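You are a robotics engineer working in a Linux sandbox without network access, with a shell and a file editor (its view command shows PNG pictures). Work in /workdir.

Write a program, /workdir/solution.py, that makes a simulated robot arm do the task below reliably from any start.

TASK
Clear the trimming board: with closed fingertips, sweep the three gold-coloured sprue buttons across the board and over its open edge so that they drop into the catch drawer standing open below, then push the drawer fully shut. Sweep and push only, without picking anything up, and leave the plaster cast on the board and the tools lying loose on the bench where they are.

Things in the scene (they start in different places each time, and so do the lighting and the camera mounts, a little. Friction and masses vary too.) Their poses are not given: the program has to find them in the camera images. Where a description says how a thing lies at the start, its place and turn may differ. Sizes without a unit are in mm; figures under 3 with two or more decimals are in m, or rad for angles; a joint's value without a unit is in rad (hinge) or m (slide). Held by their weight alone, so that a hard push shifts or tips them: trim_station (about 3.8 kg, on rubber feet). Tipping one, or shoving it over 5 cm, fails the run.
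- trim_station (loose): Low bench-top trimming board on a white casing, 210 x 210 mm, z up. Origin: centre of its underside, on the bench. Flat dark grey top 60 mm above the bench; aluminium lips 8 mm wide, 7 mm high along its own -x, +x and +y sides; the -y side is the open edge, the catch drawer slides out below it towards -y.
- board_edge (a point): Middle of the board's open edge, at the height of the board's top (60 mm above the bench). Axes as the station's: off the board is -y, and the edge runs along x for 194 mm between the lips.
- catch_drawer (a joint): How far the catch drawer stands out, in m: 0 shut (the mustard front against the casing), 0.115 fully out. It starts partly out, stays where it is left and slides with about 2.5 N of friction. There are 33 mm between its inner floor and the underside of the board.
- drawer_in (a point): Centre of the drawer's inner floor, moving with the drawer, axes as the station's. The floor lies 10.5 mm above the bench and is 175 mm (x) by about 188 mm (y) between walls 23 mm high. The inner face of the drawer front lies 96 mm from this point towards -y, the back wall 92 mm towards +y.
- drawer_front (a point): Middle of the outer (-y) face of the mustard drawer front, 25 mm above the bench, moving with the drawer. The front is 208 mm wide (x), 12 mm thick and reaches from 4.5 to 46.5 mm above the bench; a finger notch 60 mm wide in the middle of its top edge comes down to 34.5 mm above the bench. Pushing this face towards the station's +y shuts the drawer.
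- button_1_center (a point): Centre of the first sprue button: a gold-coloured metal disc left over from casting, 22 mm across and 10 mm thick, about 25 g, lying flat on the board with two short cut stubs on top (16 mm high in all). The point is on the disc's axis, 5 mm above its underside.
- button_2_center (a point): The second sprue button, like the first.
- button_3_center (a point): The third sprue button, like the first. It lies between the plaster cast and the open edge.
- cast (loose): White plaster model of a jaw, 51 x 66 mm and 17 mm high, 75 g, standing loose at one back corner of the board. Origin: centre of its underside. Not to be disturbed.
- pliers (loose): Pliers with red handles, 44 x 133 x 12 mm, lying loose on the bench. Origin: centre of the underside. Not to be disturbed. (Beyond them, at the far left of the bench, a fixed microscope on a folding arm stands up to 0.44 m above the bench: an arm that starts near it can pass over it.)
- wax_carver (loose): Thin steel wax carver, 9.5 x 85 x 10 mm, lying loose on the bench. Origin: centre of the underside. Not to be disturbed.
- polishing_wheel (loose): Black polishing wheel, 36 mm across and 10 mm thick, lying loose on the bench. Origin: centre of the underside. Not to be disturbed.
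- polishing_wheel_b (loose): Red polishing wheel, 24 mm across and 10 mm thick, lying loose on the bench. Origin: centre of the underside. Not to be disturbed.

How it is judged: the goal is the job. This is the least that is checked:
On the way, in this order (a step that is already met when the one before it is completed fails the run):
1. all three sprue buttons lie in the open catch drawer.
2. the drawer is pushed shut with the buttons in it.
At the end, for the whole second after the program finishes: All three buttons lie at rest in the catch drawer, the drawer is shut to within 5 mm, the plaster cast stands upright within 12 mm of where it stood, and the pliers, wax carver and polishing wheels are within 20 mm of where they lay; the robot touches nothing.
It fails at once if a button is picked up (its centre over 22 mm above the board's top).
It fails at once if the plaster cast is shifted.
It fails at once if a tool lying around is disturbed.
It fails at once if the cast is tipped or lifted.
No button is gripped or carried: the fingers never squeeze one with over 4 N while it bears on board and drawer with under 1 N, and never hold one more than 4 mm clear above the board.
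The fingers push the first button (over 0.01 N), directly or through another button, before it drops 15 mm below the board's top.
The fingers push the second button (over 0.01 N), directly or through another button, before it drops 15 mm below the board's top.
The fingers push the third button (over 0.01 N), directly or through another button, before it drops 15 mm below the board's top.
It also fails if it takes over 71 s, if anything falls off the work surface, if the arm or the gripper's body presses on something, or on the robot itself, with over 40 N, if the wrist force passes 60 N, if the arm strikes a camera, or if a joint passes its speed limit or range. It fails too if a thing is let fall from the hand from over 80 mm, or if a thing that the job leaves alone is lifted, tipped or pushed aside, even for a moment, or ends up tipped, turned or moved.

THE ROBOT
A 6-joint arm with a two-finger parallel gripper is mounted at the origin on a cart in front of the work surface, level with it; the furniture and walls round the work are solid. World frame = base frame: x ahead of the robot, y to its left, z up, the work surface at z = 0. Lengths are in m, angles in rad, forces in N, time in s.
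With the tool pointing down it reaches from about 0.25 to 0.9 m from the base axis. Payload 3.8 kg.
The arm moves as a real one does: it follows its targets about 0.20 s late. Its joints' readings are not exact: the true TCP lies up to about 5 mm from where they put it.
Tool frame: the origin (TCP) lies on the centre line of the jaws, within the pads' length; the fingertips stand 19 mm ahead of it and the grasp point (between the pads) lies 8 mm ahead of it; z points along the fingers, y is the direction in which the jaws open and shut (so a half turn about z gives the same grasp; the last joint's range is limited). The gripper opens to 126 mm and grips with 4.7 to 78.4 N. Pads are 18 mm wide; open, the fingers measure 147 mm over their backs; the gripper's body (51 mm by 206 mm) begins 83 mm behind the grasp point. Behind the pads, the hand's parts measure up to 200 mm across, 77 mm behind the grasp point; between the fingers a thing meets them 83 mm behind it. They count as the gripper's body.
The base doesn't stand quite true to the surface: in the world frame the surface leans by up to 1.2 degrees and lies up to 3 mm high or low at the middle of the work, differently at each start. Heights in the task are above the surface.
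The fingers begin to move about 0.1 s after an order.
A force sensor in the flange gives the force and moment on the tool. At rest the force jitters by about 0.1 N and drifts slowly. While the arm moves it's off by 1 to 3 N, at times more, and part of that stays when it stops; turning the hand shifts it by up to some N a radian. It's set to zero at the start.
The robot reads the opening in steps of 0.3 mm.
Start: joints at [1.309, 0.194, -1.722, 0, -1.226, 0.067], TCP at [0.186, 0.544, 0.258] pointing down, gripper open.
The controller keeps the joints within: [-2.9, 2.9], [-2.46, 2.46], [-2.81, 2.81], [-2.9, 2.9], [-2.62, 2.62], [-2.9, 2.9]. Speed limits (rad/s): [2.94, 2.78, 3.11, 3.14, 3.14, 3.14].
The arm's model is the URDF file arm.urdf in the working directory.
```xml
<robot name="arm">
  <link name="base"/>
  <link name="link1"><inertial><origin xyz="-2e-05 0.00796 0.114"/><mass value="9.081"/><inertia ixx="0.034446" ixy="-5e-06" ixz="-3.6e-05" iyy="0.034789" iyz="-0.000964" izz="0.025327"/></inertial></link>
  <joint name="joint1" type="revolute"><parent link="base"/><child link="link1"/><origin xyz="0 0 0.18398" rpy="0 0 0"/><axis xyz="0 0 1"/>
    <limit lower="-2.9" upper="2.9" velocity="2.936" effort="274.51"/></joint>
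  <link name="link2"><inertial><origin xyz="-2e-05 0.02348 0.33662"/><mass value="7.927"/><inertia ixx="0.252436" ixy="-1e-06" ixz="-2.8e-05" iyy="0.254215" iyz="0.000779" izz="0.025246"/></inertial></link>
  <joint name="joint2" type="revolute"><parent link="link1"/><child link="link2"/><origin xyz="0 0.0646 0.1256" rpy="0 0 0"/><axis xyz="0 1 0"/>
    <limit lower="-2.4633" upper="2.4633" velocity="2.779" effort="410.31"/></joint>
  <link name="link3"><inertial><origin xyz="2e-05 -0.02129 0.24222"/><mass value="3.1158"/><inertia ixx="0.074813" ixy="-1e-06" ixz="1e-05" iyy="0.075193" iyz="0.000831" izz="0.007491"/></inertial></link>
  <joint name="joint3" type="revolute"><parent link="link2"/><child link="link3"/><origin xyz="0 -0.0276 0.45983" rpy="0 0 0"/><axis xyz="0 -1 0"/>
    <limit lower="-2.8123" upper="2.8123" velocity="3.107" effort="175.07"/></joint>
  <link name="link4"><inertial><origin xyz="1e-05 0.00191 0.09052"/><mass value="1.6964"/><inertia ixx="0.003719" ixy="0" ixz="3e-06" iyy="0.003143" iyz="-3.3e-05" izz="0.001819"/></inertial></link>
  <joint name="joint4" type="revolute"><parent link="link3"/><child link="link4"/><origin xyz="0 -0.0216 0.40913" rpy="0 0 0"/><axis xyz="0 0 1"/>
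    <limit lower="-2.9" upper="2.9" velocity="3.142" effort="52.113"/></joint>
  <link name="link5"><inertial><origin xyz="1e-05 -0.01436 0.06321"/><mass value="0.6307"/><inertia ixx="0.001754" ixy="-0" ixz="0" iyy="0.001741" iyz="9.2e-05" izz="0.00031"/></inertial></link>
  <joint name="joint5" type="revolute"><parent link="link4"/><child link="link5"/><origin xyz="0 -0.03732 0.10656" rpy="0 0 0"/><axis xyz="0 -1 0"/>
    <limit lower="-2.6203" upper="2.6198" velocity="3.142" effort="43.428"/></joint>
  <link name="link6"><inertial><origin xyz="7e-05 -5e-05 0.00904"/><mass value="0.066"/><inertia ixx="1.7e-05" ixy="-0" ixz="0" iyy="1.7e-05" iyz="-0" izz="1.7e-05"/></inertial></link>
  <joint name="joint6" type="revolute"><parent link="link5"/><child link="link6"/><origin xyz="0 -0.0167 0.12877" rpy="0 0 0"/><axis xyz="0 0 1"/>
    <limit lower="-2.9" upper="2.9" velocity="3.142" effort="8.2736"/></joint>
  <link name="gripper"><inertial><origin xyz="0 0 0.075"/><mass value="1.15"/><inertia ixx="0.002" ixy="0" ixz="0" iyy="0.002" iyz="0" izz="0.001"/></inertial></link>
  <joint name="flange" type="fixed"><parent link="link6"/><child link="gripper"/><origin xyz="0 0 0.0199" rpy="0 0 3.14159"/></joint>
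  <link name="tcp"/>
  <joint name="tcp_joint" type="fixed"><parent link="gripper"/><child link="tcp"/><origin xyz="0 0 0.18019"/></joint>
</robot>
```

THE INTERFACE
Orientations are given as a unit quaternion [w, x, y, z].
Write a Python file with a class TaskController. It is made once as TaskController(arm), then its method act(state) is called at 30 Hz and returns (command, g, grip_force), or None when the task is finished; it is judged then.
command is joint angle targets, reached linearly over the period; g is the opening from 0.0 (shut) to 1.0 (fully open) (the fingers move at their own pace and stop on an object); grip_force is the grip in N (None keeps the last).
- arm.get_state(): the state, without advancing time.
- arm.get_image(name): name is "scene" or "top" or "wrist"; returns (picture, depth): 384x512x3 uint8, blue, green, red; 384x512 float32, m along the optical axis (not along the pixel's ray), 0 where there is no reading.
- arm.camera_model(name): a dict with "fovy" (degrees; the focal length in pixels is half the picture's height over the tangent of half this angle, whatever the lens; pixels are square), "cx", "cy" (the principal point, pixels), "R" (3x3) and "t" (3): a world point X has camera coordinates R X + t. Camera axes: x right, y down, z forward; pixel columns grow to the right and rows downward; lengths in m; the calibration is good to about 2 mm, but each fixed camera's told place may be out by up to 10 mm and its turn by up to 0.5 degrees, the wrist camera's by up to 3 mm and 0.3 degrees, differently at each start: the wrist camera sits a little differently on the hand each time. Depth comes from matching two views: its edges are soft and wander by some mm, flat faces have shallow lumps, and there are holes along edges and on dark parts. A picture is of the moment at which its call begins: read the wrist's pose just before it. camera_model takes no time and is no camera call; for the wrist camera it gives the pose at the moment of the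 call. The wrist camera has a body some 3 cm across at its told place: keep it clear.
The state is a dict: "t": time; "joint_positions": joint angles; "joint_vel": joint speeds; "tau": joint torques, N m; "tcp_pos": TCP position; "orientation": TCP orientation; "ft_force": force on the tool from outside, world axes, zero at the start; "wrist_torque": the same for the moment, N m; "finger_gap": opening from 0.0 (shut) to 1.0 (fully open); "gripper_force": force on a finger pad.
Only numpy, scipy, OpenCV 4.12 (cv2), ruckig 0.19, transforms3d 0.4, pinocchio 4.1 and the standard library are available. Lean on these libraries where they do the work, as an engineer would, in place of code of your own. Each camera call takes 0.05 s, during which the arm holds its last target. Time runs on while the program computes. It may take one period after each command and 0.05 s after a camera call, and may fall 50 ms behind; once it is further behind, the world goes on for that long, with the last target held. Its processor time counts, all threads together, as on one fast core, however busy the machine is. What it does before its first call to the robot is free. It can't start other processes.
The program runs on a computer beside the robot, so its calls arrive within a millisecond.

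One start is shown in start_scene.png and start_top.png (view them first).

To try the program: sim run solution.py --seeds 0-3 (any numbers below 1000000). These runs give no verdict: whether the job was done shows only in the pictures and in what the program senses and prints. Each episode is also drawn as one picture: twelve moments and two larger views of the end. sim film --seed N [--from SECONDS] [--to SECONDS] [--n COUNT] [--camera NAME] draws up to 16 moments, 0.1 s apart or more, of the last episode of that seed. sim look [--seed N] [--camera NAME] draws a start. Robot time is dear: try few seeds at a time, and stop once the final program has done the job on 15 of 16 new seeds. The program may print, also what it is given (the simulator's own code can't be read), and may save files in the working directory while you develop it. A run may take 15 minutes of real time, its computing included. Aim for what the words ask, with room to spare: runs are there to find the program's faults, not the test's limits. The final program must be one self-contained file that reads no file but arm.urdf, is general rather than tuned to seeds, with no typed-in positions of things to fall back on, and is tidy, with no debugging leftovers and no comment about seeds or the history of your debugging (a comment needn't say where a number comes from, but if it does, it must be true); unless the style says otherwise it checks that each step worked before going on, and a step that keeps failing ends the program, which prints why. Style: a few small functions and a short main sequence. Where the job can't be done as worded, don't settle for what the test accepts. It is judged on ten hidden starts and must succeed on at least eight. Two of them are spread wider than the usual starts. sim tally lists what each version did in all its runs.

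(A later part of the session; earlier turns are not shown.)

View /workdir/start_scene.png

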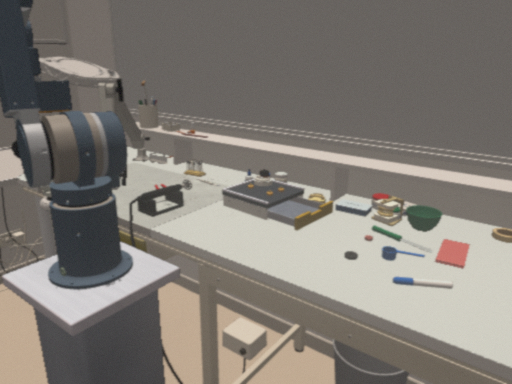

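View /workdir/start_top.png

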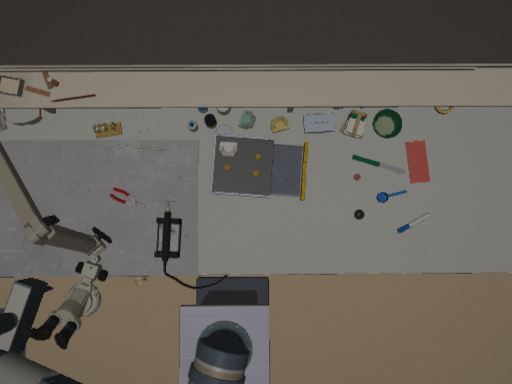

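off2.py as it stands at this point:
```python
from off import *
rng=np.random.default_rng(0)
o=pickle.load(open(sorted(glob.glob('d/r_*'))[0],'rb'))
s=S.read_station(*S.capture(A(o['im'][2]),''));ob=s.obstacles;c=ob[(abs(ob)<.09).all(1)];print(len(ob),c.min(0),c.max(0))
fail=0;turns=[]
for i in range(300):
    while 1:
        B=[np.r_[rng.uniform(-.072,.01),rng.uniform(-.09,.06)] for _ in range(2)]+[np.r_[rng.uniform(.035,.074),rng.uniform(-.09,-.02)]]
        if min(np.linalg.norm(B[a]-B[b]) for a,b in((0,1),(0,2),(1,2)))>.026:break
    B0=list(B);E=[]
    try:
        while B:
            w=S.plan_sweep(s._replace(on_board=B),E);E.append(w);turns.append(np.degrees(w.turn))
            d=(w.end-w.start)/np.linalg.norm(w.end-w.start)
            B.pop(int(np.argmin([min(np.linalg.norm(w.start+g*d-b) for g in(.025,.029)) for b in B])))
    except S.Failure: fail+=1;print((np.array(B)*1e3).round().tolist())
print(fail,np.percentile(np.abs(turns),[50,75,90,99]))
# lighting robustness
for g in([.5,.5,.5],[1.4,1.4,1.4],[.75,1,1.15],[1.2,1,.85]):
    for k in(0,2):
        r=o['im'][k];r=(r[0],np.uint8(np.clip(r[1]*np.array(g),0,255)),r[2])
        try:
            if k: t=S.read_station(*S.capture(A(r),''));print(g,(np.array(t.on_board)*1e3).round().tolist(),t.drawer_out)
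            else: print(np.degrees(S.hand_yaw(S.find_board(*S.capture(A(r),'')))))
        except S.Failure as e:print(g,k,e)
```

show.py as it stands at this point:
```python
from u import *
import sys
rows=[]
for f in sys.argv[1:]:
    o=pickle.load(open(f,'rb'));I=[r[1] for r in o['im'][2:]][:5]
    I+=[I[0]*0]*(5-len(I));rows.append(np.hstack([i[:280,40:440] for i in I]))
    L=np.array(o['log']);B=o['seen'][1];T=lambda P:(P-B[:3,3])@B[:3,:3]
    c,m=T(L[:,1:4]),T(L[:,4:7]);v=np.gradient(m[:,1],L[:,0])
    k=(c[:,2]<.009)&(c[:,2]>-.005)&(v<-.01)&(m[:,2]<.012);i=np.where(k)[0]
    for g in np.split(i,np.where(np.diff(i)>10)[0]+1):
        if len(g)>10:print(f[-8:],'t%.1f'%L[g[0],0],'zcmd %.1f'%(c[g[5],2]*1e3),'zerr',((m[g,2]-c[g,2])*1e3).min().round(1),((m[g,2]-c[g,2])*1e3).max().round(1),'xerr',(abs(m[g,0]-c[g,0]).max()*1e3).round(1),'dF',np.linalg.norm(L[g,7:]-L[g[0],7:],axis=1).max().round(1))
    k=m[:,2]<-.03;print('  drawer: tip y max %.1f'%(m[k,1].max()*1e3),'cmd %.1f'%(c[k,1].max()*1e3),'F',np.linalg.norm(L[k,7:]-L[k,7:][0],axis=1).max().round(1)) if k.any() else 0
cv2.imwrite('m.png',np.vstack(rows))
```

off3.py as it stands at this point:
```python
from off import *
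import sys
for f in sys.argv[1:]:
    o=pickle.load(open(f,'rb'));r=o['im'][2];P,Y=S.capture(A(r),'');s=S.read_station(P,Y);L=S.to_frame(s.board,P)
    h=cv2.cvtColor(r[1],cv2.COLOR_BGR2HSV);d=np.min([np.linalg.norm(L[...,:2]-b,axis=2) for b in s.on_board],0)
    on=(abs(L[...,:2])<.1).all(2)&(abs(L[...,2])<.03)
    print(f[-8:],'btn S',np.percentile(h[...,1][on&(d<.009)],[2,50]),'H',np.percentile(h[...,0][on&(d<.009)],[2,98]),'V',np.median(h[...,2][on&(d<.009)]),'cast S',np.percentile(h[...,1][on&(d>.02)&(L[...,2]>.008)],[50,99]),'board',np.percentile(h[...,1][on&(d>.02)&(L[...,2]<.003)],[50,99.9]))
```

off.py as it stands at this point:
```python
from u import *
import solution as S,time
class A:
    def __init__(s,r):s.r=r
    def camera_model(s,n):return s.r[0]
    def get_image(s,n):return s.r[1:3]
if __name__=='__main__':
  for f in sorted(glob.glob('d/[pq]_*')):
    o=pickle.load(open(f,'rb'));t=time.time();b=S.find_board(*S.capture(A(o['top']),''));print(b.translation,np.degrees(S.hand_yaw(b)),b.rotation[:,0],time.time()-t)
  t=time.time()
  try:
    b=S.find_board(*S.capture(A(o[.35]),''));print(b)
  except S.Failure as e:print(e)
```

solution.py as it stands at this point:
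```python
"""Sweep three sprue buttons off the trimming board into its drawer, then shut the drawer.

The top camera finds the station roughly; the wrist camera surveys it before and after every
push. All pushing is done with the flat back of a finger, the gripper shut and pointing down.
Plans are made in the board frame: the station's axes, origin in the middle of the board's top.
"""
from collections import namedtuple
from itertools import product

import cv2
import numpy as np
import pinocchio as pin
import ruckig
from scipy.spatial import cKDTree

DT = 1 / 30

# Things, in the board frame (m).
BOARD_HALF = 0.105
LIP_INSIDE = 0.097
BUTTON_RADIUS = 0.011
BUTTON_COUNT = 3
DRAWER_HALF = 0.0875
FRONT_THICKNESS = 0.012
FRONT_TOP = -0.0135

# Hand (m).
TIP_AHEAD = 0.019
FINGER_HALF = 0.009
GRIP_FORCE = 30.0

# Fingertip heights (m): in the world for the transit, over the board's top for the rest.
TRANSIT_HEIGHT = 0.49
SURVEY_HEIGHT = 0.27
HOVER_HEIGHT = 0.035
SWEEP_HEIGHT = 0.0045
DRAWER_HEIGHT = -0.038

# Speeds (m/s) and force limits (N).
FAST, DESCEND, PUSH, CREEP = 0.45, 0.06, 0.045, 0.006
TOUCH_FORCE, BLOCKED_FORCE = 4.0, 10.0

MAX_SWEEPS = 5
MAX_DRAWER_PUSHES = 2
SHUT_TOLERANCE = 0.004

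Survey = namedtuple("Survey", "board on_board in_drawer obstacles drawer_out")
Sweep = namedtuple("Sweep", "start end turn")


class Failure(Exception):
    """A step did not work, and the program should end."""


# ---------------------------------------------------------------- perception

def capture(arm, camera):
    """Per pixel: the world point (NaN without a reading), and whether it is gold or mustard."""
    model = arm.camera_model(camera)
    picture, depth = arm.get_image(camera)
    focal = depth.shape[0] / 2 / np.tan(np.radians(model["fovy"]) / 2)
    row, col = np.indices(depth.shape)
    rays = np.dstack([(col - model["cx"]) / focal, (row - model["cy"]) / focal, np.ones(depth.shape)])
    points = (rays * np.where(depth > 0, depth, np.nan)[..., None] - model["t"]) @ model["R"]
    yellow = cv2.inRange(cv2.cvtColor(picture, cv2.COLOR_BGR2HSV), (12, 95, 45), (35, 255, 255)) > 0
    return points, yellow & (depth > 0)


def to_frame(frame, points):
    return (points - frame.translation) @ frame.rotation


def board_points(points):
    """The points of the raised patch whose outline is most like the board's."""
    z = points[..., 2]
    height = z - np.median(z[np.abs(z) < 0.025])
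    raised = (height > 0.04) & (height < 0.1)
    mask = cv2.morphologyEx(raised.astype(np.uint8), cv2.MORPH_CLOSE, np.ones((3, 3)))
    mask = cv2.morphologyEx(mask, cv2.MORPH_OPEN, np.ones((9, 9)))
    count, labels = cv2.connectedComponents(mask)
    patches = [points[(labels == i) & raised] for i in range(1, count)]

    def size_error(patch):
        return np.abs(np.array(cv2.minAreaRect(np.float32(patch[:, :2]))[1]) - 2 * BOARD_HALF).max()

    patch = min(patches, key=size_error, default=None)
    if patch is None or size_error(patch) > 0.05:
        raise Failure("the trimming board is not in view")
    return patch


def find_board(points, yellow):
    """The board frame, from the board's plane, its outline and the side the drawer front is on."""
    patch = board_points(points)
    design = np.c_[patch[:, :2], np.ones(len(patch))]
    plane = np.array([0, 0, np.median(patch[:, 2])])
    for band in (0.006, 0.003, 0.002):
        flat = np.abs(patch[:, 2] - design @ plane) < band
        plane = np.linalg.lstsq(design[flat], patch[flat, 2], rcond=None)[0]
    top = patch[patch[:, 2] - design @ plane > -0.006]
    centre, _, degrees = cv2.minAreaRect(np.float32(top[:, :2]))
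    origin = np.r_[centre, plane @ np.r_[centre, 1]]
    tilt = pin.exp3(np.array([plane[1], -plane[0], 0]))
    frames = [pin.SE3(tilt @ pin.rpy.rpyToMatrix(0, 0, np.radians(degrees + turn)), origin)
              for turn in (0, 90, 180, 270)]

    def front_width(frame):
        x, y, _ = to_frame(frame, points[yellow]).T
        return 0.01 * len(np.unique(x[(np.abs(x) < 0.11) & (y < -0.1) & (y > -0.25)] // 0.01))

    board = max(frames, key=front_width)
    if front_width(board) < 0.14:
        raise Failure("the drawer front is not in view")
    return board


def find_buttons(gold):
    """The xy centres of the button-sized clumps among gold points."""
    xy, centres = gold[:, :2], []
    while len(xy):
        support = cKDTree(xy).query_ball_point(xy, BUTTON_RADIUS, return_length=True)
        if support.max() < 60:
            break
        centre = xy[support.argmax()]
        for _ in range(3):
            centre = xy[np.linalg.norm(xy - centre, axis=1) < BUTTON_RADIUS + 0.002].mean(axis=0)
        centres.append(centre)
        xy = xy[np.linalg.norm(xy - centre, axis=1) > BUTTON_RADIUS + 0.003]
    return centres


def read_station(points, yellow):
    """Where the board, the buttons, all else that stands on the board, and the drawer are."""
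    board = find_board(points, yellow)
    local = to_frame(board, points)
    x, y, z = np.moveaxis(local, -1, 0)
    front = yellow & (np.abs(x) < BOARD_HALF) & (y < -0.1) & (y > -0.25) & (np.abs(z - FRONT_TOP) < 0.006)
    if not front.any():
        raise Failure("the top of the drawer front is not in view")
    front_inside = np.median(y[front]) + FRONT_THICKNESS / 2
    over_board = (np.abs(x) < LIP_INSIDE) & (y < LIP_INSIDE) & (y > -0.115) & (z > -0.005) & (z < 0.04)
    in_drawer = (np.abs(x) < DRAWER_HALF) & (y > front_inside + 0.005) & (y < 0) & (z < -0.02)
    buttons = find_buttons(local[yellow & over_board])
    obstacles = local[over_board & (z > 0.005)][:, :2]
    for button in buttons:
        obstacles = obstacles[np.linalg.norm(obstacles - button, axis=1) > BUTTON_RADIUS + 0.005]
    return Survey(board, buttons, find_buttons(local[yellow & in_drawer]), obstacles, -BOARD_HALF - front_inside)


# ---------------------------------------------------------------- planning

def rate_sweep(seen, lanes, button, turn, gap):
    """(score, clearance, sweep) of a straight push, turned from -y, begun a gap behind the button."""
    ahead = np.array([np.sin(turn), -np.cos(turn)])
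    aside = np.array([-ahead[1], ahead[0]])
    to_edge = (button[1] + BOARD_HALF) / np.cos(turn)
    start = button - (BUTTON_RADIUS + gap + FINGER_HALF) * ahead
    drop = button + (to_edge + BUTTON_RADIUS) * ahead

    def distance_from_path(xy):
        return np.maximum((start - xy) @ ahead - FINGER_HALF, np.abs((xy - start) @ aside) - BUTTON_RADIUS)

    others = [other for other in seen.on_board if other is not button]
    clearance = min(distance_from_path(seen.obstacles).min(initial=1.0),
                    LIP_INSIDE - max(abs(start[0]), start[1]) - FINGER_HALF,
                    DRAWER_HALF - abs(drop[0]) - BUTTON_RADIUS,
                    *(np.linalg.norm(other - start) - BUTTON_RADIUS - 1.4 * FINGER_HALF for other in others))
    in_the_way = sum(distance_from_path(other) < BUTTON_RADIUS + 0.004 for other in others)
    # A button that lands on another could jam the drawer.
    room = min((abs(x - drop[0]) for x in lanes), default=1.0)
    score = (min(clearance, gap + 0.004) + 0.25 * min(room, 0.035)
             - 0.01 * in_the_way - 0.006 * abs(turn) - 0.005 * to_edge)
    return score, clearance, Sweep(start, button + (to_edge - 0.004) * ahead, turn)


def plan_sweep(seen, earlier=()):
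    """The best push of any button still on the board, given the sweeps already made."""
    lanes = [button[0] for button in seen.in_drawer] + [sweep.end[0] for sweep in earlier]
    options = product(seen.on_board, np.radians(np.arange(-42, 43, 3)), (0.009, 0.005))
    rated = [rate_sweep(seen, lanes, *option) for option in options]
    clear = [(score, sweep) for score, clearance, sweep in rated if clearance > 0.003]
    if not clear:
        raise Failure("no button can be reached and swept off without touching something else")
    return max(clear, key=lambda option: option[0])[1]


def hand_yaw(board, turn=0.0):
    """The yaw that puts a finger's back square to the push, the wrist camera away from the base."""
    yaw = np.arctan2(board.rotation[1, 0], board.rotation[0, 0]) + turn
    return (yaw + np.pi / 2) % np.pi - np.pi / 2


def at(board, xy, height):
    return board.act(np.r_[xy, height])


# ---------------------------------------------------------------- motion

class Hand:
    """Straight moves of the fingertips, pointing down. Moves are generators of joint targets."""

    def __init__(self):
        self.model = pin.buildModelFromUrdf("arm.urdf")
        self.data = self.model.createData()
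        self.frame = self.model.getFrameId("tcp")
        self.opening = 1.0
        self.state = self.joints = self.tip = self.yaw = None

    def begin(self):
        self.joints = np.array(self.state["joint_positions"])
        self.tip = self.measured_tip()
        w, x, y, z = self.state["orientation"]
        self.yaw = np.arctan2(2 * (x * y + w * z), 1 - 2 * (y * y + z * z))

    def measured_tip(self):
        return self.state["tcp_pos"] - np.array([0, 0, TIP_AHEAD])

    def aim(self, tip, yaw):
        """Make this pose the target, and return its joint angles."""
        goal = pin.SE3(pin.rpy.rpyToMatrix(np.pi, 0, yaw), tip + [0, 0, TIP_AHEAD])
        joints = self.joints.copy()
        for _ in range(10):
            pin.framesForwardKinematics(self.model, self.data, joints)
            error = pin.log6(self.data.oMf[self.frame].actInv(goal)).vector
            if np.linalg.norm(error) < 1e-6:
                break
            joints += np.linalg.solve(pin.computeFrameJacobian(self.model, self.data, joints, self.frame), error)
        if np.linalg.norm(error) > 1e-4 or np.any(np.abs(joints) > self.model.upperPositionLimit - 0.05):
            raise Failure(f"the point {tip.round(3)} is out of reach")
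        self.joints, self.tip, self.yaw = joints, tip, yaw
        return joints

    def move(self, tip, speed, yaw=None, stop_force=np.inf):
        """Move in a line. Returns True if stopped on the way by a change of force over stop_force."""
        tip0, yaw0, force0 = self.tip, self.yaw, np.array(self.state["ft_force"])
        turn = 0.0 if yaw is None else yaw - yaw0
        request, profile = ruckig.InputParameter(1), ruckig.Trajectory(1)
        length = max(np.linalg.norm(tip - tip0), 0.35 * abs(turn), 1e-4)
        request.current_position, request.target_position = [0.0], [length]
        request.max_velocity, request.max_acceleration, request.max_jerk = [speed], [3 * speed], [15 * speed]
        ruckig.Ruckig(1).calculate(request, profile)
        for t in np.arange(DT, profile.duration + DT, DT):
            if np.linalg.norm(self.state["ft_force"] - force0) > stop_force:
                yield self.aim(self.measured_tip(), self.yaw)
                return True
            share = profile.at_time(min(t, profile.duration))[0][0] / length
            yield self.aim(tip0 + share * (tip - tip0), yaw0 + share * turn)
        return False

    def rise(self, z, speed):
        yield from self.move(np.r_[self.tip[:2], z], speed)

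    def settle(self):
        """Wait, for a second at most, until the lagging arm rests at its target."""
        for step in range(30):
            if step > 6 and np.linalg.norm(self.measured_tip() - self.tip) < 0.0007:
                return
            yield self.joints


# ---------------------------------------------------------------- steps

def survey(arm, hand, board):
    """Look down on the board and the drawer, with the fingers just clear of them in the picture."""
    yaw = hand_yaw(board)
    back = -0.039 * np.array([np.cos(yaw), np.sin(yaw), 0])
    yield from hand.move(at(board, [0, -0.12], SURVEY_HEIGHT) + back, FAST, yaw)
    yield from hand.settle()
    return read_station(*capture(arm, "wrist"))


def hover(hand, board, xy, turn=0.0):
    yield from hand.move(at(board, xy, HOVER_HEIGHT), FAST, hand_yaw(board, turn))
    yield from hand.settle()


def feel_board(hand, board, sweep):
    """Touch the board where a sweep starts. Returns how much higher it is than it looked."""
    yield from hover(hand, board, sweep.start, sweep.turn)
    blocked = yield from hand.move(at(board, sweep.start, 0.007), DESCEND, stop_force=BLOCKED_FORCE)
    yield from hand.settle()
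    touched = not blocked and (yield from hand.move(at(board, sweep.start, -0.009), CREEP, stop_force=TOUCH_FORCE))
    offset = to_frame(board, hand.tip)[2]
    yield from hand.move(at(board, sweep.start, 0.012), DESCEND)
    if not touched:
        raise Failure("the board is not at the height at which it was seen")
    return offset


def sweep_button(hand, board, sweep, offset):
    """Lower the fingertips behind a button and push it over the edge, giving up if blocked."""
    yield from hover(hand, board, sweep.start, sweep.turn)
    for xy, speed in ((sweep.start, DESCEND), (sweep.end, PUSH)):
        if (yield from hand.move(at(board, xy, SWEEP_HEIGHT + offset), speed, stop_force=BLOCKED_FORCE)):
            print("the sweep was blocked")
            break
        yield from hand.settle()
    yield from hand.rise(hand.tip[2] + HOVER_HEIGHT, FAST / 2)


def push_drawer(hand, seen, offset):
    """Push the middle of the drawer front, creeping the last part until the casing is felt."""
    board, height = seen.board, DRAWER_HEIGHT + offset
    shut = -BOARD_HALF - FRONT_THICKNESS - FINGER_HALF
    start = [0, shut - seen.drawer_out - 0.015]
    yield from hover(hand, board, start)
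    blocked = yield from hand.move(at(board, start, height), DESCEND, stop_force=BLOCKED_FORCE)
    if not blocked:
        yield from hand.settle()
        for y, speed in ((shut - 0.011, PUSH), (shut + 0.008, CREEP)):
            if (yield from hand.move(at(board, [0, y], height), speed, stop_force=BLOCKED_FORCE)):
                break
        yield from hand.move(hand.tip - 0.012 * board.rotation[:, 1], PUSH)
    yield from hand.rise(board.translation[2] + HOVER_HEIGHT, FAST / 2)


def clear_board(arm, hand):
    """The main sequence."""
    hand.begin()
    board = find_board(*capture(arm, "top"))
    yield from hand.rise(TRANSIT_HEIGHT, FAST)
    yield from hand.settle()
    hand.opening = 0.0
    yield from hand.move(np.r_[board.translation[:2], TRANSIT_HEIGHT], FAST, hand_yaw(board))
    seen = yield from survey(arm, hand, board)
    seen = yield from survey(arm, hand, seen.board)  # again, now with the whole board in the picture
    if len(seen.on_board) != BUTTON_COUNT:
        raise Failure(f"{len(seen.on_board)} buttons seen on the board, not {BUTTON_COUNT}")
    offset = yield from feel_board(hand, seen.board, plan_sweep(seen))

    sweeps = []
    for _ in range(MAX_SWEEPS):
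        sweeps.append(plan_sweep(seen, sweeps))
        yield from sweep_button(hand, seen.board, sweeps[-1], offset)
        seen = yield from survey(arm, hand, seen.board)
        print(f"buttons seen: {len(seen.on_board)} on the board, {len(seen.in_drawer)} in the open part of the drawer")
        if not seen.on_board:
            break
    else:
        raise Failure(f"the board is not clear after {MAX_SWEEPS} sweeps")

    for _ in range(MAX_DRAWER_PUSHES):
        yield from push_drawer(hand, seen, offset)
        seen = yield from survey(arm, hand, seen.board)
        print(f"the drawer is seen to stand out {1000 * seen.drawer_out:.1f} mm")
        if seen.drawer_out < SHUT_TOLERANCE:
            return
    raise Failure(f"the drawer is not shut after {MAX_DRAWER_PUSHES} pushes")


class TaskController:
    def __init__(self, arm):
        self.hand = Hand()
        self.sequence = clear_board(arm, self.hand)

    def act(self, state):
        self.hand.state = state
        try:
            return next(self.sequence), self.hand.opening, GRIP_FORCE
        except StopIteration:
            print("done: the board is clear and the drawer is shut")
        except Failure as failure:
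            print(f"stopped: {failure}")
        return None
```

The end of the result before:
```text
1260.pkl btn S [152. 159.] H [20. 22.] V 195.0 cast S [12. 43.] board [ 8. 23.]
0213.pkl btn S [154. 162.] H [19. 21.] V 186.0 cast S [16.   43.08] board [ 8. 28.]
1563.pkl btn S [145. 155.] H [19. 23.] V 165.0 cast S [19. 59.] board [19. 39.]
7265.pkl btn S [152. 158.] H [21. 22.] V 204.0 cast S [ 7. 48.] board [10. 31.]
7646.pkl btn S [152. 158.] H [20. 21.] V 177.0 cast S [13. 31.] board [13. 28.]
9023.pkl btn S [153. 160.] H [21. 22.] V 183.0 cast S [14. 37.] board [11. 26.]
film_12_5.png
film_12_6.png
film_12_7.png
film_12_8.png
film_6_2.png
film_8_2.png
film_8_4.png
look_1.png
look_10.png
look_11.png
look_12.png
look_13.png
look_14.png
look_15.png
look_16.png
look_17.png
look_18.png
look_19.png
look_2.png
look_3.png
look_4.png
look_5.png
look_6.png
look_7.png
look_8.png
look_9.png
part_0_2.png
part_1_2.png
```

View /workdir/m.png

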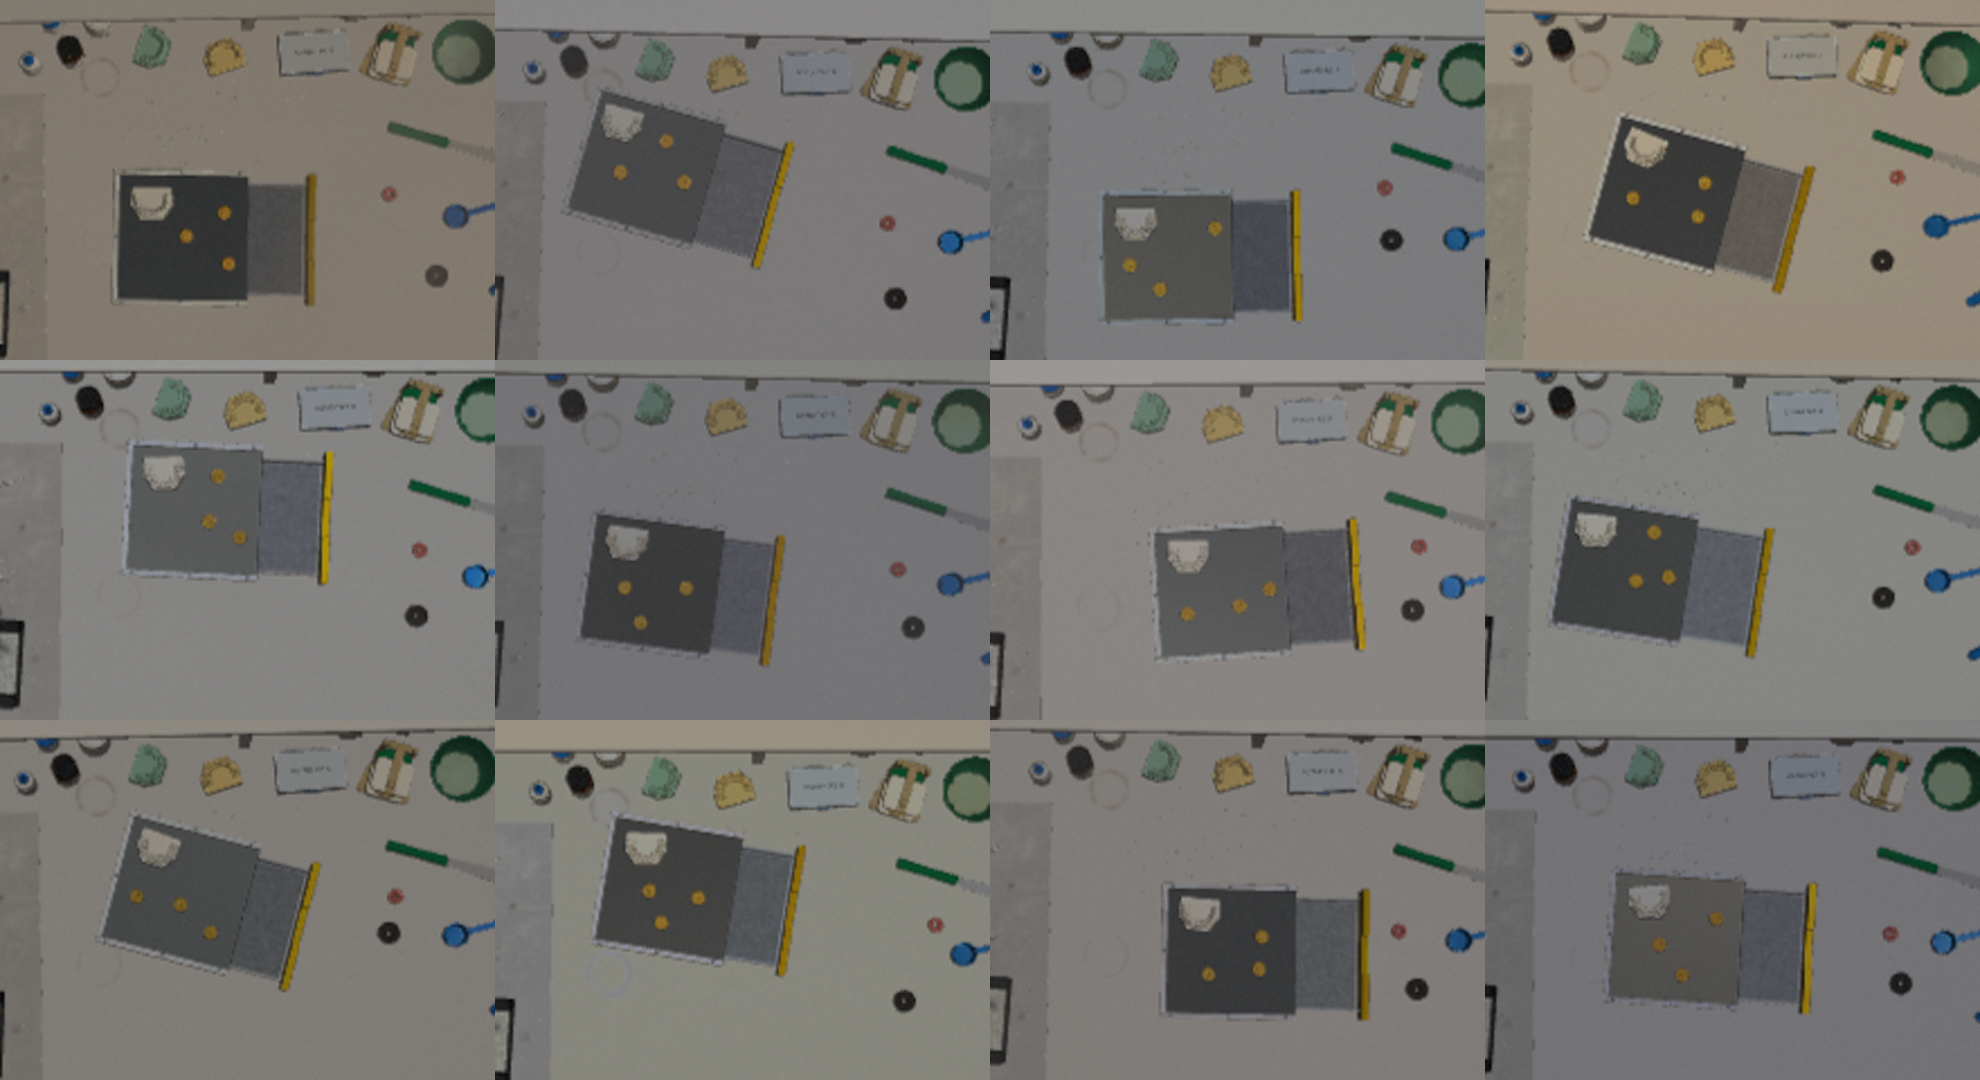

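```bash
cd /workdir; python3 - <<'E'
s=open('solution.py').read()
def rep(a,b):
    global s
    assert s.count(a)==1,a
    s=s.replace(a,b)
rep('(12, 95, 45)','(12, 110, 45)')
rep('support.max() < 60','support.max() < 25')
rep('SWEEP_HEIGHT = 0.0045','SWEEP_HEIGHT = 0.005')
rep('[0, -0.12], SURVEY','[0, -0.135], SURVEY')
rep('''    over_board = (np.abs(x) < LIP_INSIDE) & (y < LIP_INSIDE) & (y > -0.115) & (z > -0.005) & (z < 0.04)
''','''    off_lips = np.maximum(np.abs(x), y) < LIP_INSIDE - 0.006
    over_board = off_lips & (y > -0.115) & (z > -0.005) & (z < 0.04)
''')
rep("all else that stands on the board","whatever else lies on the board")
open('solution.py','w').write(s)
E
python3 off2.py | tail -22; cat solution.py dbg_tail.py > dbg.py; mv d/r_1* old/; sim run dbg.py --seeds 20,21,22,23,30; python3 show.py d/r_1*;python3 off3.py d/r_1*
```

View /workdir/m.png

```text
[[37.0, -21.0]]
[[68.0, -23.0]]
[[68.0, -22.0]]
[[61.0, -26.0]]
[[52.0, -22.0]]
[[46.0, -20.0]]
[[54.0, -24.0]]
[[38.0, -22.0]]
[[70.0, -26.0]]
[[50.0, -25.0]]
[[39.0, -21.0]]
[[62.0, -23.0]]
[[51.0, -26.0]]
24 [ 0.    6.   15.   36.75]
-15.314112928265127
[0.5, 0.5, 0.5] [[59.0, -49.0], [-50.0, -11.0], [-42.0, -81.0]] 0.10276487564284355
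-15.314112928265127
[1.4, 1.4, 1.4] [[59.0, -49.0], [-50.0, -11.0], [-42.0, -81.0]] 0.10274828896774309
-15.314112928265127
[0.75, 1, 1.15] [[59.0, -49.0], [-42.0, -81.0], [-50.0, -11.0], [53.0, 14.0], [56.0, 58.0], [73.0, 12.0], [38.0, 28.0]] 0.10276109438958587
-15.314112928265127
[1.2, 1, 0.85] [[59.0, -50.0], [-50.0, -11.0], [-42.0, -81.0]] 0.10284505349410446
seed 20: ran (48.85 s)
  peaks (forces smoothed over 0.04 s; joint_speed as a share of its limit): {'wrist_N': 13.76, 'joint_speed': 0.38}
  printed:
     t5.4 [ 0.5086 -0.1208  0.0633] -2.1 [[40.0, -71.0], [3.0, -13.0], [-39.0, -79.0]] [] 98.4
     t6.7 [ 0.5082 -0.1212  0.0633] -2.0 [[40.0, -71.0], [3.0, -12.0], [-38.0, -78.0]] [] 97.6
      plan [-38. -49.] [ -38. -101.] 0
      plan [-38. -49.] [ -38. -101.] 0
     t18.7 [ 0.5087 -0.1211  0.0633] -2.5 [[40.0, -70.0], [3.0, -12.0]] [[-41.0, -112.0]] 97.6
    buttons seen: 2 on the board, 1 in the open part of the drawer
      plan [ 40. -41.] [  40. -101.] 0
     t26.3 [ 0.5086 -0.1211  0.0633] -2.2 [[3.0, -12.0]] [[-41.0, -112.0]] 97.8
    buttons seen: 1 on the board, 1 in the open part of the drawer
      plan [ 3. 17.] [   3. -101.] 0
     t35.4 [ 0.5082 -0.1214  0.0633] -2.3 [] [[-11.0, -115.0], [-41.0, -112.0]] 97.1
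    buttons seen: 0 on the board, 2 in the open part of the drawer
     t47.5 [ 0.5083 -0.1216  0.0633] -2.3 [] [] 1.9
    the drawer is seen to stand out 1.9 mm
    done: the board is clear and the drawer is shut
    d/r_1799221420601868659.pkl
seed 21: ran (50.98 s)
  peaks (forces smoothed over 0.04 s; joint_speed as a share of its limit): {'wrist_N': 15.48, 'joint_speed': 0.32}
  printed:
     t5.4 [ 0.6448 -0.0715  0.0627] -14.6 [[48.0, -26.0], [-19.0, 30.0], [-6.0, -70.0]] [] 103.4
     t6.2 [ 0.6444 -0.0712  0.0626] -14.4 [[48.0, -26.0], [-6.0, -70.0], [-18.0, 30.0]] [] 104.0
      plan [ -6. -41.] [  -6. -101.] 0
      plan [ -6. -41.] [  -6. -101.] 0
     t18.6 [ 0.6443 -0.0717  0.0626] -14.5 [[48.0, -26.0], [-18.0, 30.0]] [[3.0, -157.0]] 103.6
    buttons seen: 2 on the board, 1 in the open part of the drawer
      plan [-14.  59.] [ -39. -101.] -9
     t28.4 [ 0.6441 -0.0721  0.0626] -14.5 [[48.0, -26.0]] [[3.0, -156.0], [-51.0, -112.0]] 102.7
    buttons seen: 1 on the board, 2 in the open part of the drawer
      plan [48. -1.] [  48. -101.] 0
     t37.0 [ 0.644  -0.0714  0.0625] -14.6 [] [[4.0, -157.0], [40.0, -113.0], [-50.0, -113.0]] 103.6
    buttons seen: 0 on the board, 3 in the open part of the drawer
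     t49.6 [ 0.644  -0.0725  0.0626] -14.6 [] [] 1.6
    the drawer is seen to stand out 1.6 mm
    done: the board is clear and the drawer is shut
    d/r_1799221426167446668.pkl
seed 22: ran (51.52 s)
  peaks (forces smoothed over 0.04 s; joint_speed as a share of its limit): {'wrist_N': 14.78, 'joint_speed': 0.38}
  printed:
     t5.3 [ 0.5    -0.0992  0.06  ] 1.4 [[44.0, -81.0], [-12.0, 52.0], [-49.0, 5.0]] [] 99.2
     t6.2 [ 0.4989 -0.0993  0.0599] 1.8 [[45.0, -81.0], [-10.0, 52.0], [-48.0, 6.0]] [] 98.7
      plan [ 45. -52.] [  45. -101.] 0
      plan [ 45. -52.] [  45. -101.] 0
     t18.0 [ 0.4991 -0.0991  0.0599] 1.7 [[-11.0, 52.0], [-49.0, 6.0]] [[64.0, -110.0]] 98.7
    buttons seen: 2 on the board, 1 in the open part of the drawer
      plan [-49.  35.] [ -49. -101.] 0
     t27.3 [ 0.499  -0.0989  0.0599] 1.6 [[-11.0, 52.0]] [[-39.0, -121.0], [64.0, -110.0]] 99.1
    buttons seen: 1 on the board, 2 in the open part of the drawer
      plan [-12.  77.] [  -3. -101.] 3
     t37.7 [ 0.4991 -0.0994  0.0599] 1.6 [] [[-38.0, -120.0], [64.0, -110.0], [-20.0, -109.0]] 98.4
    buttons seen: 0 on the board, 3 in the open part of the drawer
     t50.1 [ 0.4985 -0.0998  0.0599] 1.6 [] [] 1.1
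    the drawer is seen to stand out 1.1 mm
    done: the board is clear and the drawer is shut
    d/r_1799221430484628315.pkl
seed 23: ran (51.55 s)
  peaks (forces smoothed over 0.04 s; joint_speed as a share of its limit): {'wrist_N': 14.56, 'joint_speed': 0.35}
  printed:
     t5.5 [ 0.5736 -0.126   0.0664] -14.3 [[32.0, -60.0], [-21.0, 41.0], [-22.0, -63.0]] [] 104.7
     t6.3 [ 0.5735 -0.1262  0.0664] -14.0 [[32.0, -60.0], [-21.0, 41.0], [-22.0, -63.0]] [] 104.7
      plan [-22. -34.] [ -22. -101.] 0
      plan [-22. -34.] [ -22. -101.] 0
     t18.7 [ 0.5734 -0.1259  0.0664] -14.3 [[32.0, -60.0], [-20.0, 41.0]] [[1.0, -110.0]] 104.8
    buttons seen: 2 on the board, 1 in the open part of the drawer
      plan [ 31. -31.] [  34. -101.] 3
     t26.6 [ 0.5742 -0.1263  0.0664] -14.1 [[-21.0, 42.0]] [[41.0, -114.0], [-1.0, -109.0]] 104.2
    buttons seen: 1 on the board, 2 in the open part of the drawer
      plan [-14.  70.] [ -60. -101.] -15
     t36.9 [ 0.5733 -0.1265  0.0664] -14.1 [] [[42.0, -113.0]] 104.0
    buttons seen: 0 on the board, 1 in the open part of the drawer
     t50.2 [ 0.573  -0.1269  0.0664] -14.3 [] [] 1.0
    the drawer is seen to stand out 1.0 mm
    done: the board is clear and the drawer is shut
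    d/r_1799221422538702808.pkl
seed 30: ran (51.42 s)
  peaks (forces smoothed over 0.04 s; joint_speed as a share of its limit): {'wrist_N': 14.17, 'joint_speed': 0.4}
  printed:
     t5.5 [ 0.5076 -0.1945  0.0624] -0.2 [[25.0, -54.0], [-25.0, -50.0], [-35.0, 28.0]] [] 106.3
     t6.5 [ 0.5075 -0.1951  0.0624] -0.4 [[25.0, -53.0], [-25.0, -49.0], [-34.0, 28.0]] [] 105.9
      plan [ 25. -24.] [  25. -101.] 0
      plan [ 25. -24.] [  25. -101.] 0
     t19.2 [ 0.5082 -0.1947  0.0624] -0.1 [[-35.0, 28.0], [-26.0, -50.0]] [[15.0, -121.0]] 106.1
    buttons seen: 2 on the board, 1 in the open part of the drawer
      plan [-26. -21.] [ -26. -101.] 0
     t27.3 [ 0.5077 -0.1949  0.0624] -0.0 [[-34.0, 28.0]] [[15.0, -121.0], [-4.0, -108.0]] 106.3
    buttons seen: 1 on the board, 2 in the open part of the drawer
      plan [-30.  57.] [ -55. -101.] -9
     t37.1 [ 0.5078 -0.195   0.0624] -0.6 [] [[16.0, -120.0], [-69.0, -129.0], [-5.0, -107.0]] 105.5
    buttons seen: 0 on the board, 3 in the open part of the drawer
     t50.0 [ 0.5079 -0.1956  0.0624] -0.5 [] [] 1.2
    the drawer is seen to stand out 1.2 mm
    done: the board is clear and the drawer is shut
    d/r_1799221476041625482.pkl
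seed 20 drawn, picture: /workdir/pics/film_17_20.png
seed 21 drawn, picture: /workdir/pics/film_17_21.png
seed 22 drawn, picture: /workdir/pics/film_17_22.png
seed 23 drawn, picture: /workdir/pics/film_17_23.png
seed 30 drawn, picture: /workdir/pics/film_17_30.png
5 run
8659.pkl t14.8 zcmd 3.9 zerr -2.2 -0.0 xerr 3.2 dF 1.4
8659.pkl t22.3 zcmd 3.9 zerr -2.2 -0.0 xerr 2.5 dF 1.0
8659.pkl t29.9 zcmd 3.9 zerr -2.0 0.0 xerr 2.7 dF 2.1
  drawer: tip y max -128.4 cmd -126.6 F 15.6
2808.pkl t14.4 zcmd 3.4 zerr -1.6 0.1 xerr 2.2 dF 1.8
2808.pkl t22.3 zcmd 3.4 zerr -1.9 -0.0 xerr 2.8 dF 1.7
2808.pkl t30.3 zcmd 3.4 zerr -3.8 0.1 xerr 2.7 dF 1.5
  drawer: tip y max -127.5 cmd -124.7 F 16.1
6668.pkl t14.3 zcmd 3.7 zerr -2.4 0.1 xerr 0.8 dF 1.9
6668.pkl t22.3 zcmd 3.8 zerr -4.3 0.0 xerr 1.6 dF 1.4
6668.pkl t32.1 zcmd 3.7 zerr -3.5 -0.0 xerr 1.1 dF 1.5
  drawer: tip y max -127.8 cmd -125.7 F 15.9
8315.pkl t14.2 zcmd 4.9 zerr -2.3 -0.0 xerr 2.8 dF 2.0
8315.pkl t21.6 zcmd 4.9 zerr -2.0 -0.0 xerr 3.0 dF 1.7
8315.pkl t30.9 zcmd 4.9 zerr -1.9 0.1 xerr 3.4 dF 1.8
  drawer: tip y max -127.4 cmd -124.5 F 15.5
5482.pkl t14.8 zcmd 3.3 zerr -2.3 0.0 xerr 1.9 dF 1.8
5482.pkl t22.9 zcmd 3.2 zerr -2.2 0.0 xerr 2.0 dF 1.8
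5482.pkl t30.9 zcmd 3.3 zerr -1.8 0.1 xerr 2.5 dF 1.8
  drawer: tip y max -127.5 cmd -124.7 F 15.4
8659.pkl btn S [156. 166.] H [18. 19.] V 175.0 cast S [40. 44.] board [11. 37.]
2808.pkl btn S [165.26 175.  ] H [19. 21.] V 190.0 cast S [53. 61.] board [14. 53.]
6668.pkl btn S [156. 162.] H [20. 21.] V 200.0 cast S [12.   32.89] board [15. 30.]
8315.pkl btn S [154. 161.] H [20. 22.] V 189.0 cast S [11. 46.] board [ 9. 35.]
5482.pkl btn S [151. 160.] H [21. 23.] V 186.0 cast S [19. 27.] board [25. 43.]
```

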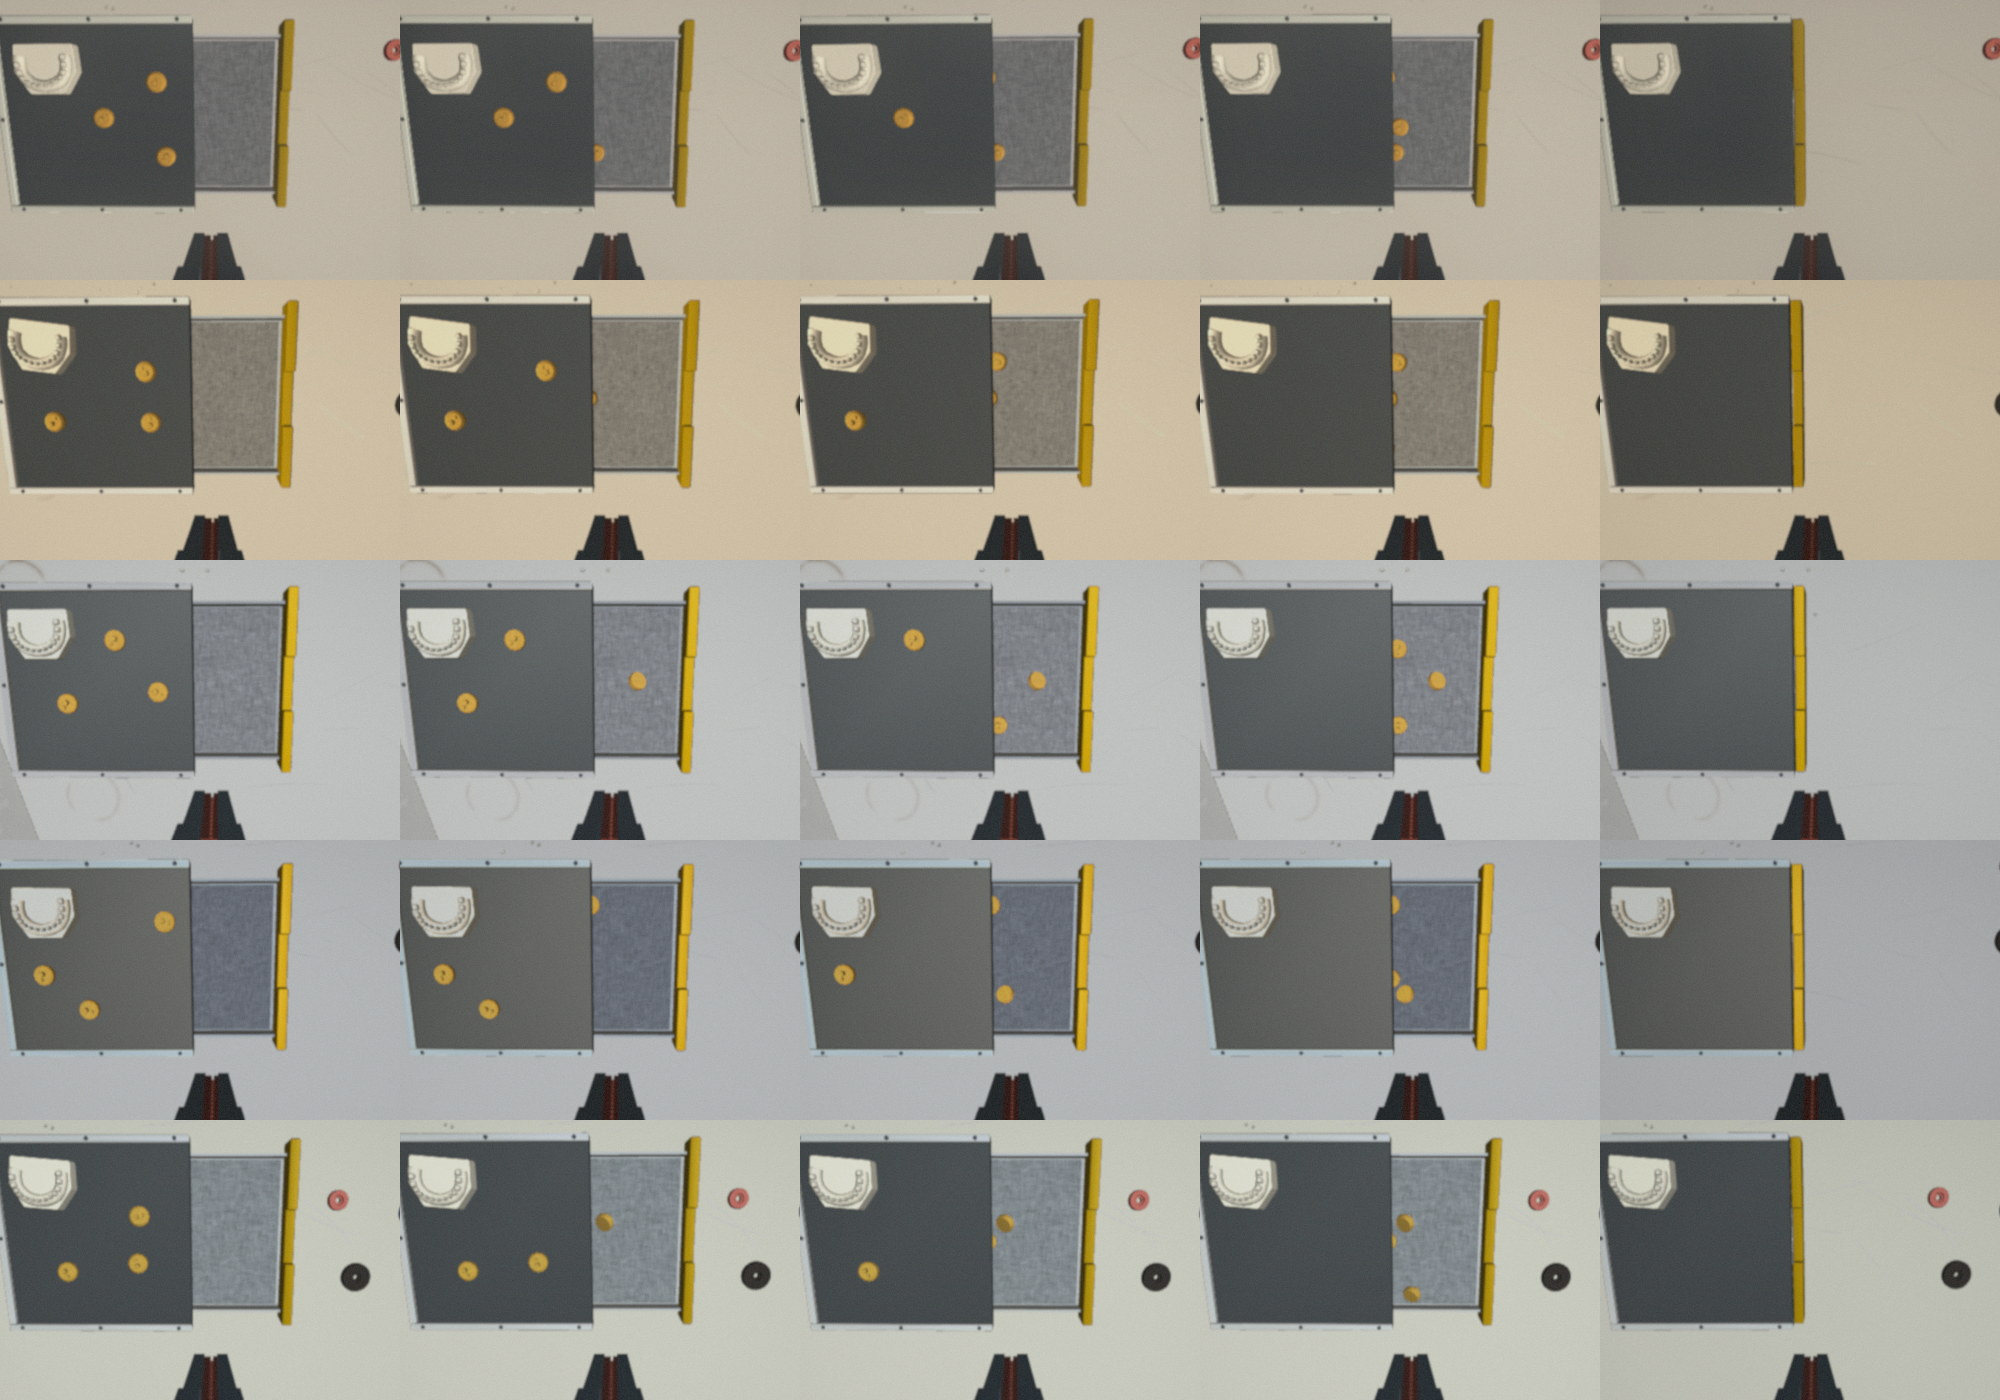

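```bash
cd /workdir; python3 - <<'E'
s=open('solution.py').read()
def rep(a,b):
    global s
    assert s.count(a)==1,a
    s=s.replace(a,b)
a=s.index('def rate_sweep');b=s.index('def hand_yaw')
s=s[:a]+'''def rate_sweep(seen, lanes, button, turn, gap, max_travel):
    """(score, clearance, sweep) of a straight push, turned from -y, begun a gap behind the button."""
    ahead = np.array([np.sin(turn), -np.cos(turn)])
    aside = np.array([-ahead[1], ahead[0]])
    travel = min((button[1] + BOARD_HALF) / np.cos(turn) + BUTTON_RADIUS, max_travel)
    start = button - (BUTTON_RADIUS + gap + FINGER_HALF) * ahead
    goal = button + travel * ahead

    def distance_from_path(xy):
        return np.max([(start - xy) @ ahead - FINGER_HALF,
                       (xy - goal) @ ahead - BUTTON_RADIUS,
                       np.abs((xy - start) @ aside) - BUTTON_RADIUS], axis=0)

    others = [other for other in seen.on_board if other is not button]
    clearance = min(distance_from_path(seen.obstacles).min(initial=1.0),
                    LIP_INSIDE - max(abs(start[0]), start[1]) - FINGER_HALF,
                    DRAWER_HALF - abs(goal[0]) - BUTTON_RADIUS,
                    *(np.linalg.norm(other - start) - BUTTON_RADIUS - 1.4 * FINGER_HALF for other in others))
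    in_the_way = sum(distance_from_path(other) < BUTTON_RADIUS + 0.004 for other in others)
    # A button that lands on another could jam the drawer.
    room = min((abs(x - goal[0]) for x in lanes), default=1.0)
    score = (min(clearance, gap + 0.004) + 0.25 * min(room, 0.035)
             - 0.01 * in_the_way - 0.006 * abs(turn) - 0.005 * travel)
    return score, clearance, Sweep(start, goal - (BUTTON_RADIUS + 0.004) * ahead, turn)


def plan_sweep(seen, earlier=()):
    """The best push of a button over the edge or, if there is no room for one, a nudge aside."""
    lanes = [button[0] for button in seen.in_drawer] + [sweep.end[0] for sweep in earlier]
    for max_turn, max_travel in ((42, np.inf), (84, 0.035)):
        options = product(seen.on_board, np.radians(np.arange(-max_turn, max_turn + 1, 3)), (0.009, 0.005))
        rated = [rate_sweep(seen, lanes, *option, max_travel) for option in options]
        clear = [(score, sweep) for score, clearance, sweep in rated if clearance > 0.003]
        if clear:
            return max(clear, key=lambda option: option[0])[1]
    raise Failure("no button can be pushed without touching something else")


'''+s[b:]
rep("push it over the edge, giving up if blocked","push it along the sweep, giving up if blocked")
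open('solution.py','w').write(s)
E
cat > off2.py <<'E'
from off import *
rng=np.random.default_rng(0)
o=pickle.load(open('d/r_0.pkl','rb'))
s=S.read_station(*S.capture(A(o['im'][2]),''))
fail=0;N=[]
for i in range(200):
    while 1:
        B=[np.r_[rng.uniform(-.072,.01),rng.uniform(-.09,.07)] for _ in range(2)]+[np.r_[rng.uniform(.03,.07),rng.uniform(-.05,-.012)]]
        if min(np.linalg.norm(B[a]-B[b]) for a,b in((0,1),(0,2),(1,2)))>.026:break
    E=[]
    try:
        while B and len(E)<8:
            w=S.plan_sweep(s._replace(on_board=B),E);E.append(w)
            d=(w.end-w.start)/np.linalg.norm(w.end-w.start)
            B.pop(int(np.argmin([min(np.linalg.norm(w.start+g*d-b) for g in(.025,.029)) for b in B])))
            p=w.end+.02*d
            if p[1]>-.105:B.append(p)
        N.append(len(E))
    except S.Failure: fail+=1;print((np.array(B)*1e3).round().tolist(),end=' ')
print(fail,np.bincount(N))
E
python3 off2.py
cat > chk.py <<'E'
from off import *
import sys
for f in sys.argv[1:]:
    o=pickle.load(open(f,'rb'));W=[r for r in o['im'] if r[0]['fovy']>50.6]
    a,b=[S.read_station(*S.capture(A(r),'')) for r in (W[1],W[-1])]
    def c(s):
        p=s.obstacles;p=p[np.linalg.norm(p-np.median(p,0),axis=1)<.05];return s.board.act(np.r_[p.mean(0),0])
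    print(f[-8:],'cast moved %.1f mm'%(1e3*np.linalg.norm(c(a)-c(b))),'min gap %.0f'%(1e3*min(np.linalg.norm(a.obstacles-x,axis=1).min() for x in a.on_board)-11))
E
python3 chk.py d/r_1* old/r_*; sim film --seed 23 --from 36.5 --to 37 --n 1 --camera scene
```

View /workdir/pics/part_2_23.png

```text
[[69.0, -14.0]] [[67.0, -22.0]] [[63.0, -13.0]] [[69.0, -24.0]] [[66.0, -13.0]] [[67.0, -21.0]] [[-69.0, 68.0]] [[69.0, -25.0]] [[70.0, -23.0]] [[65.0, -14.0]] [[69.0, -21.0]] [[69.0, -20.0]] [[64.0, -13.0]] [[-69.0, 68.0]] 14 [  0   0   0 130  50   6]
8659.pkl cast moved 0.5 mm min gap 34
2808.pkl cast moved 0.6 mm min gap 39
6668.pkl cast moved 0.2 mm min gap 35
8315.pkl cast moved 0.6 mm min gap 27
5482.pkl cast moved 0.1 mm min gap 55
1260.pkl cast moved 0.5 mm min gap 46
0213.pkl cast moved 0.5 mm min gap 26
1563.pkl cast moved 0.4 mm min gap 66
7265.pkl cast moved 0.3 mm min gap 76
7646.pkl cast moved 0.1 mm min gap 43
9023.pkl cast moved 0.3 mm min gap 45
picture: /workdir/pics/part_2_23.png
```

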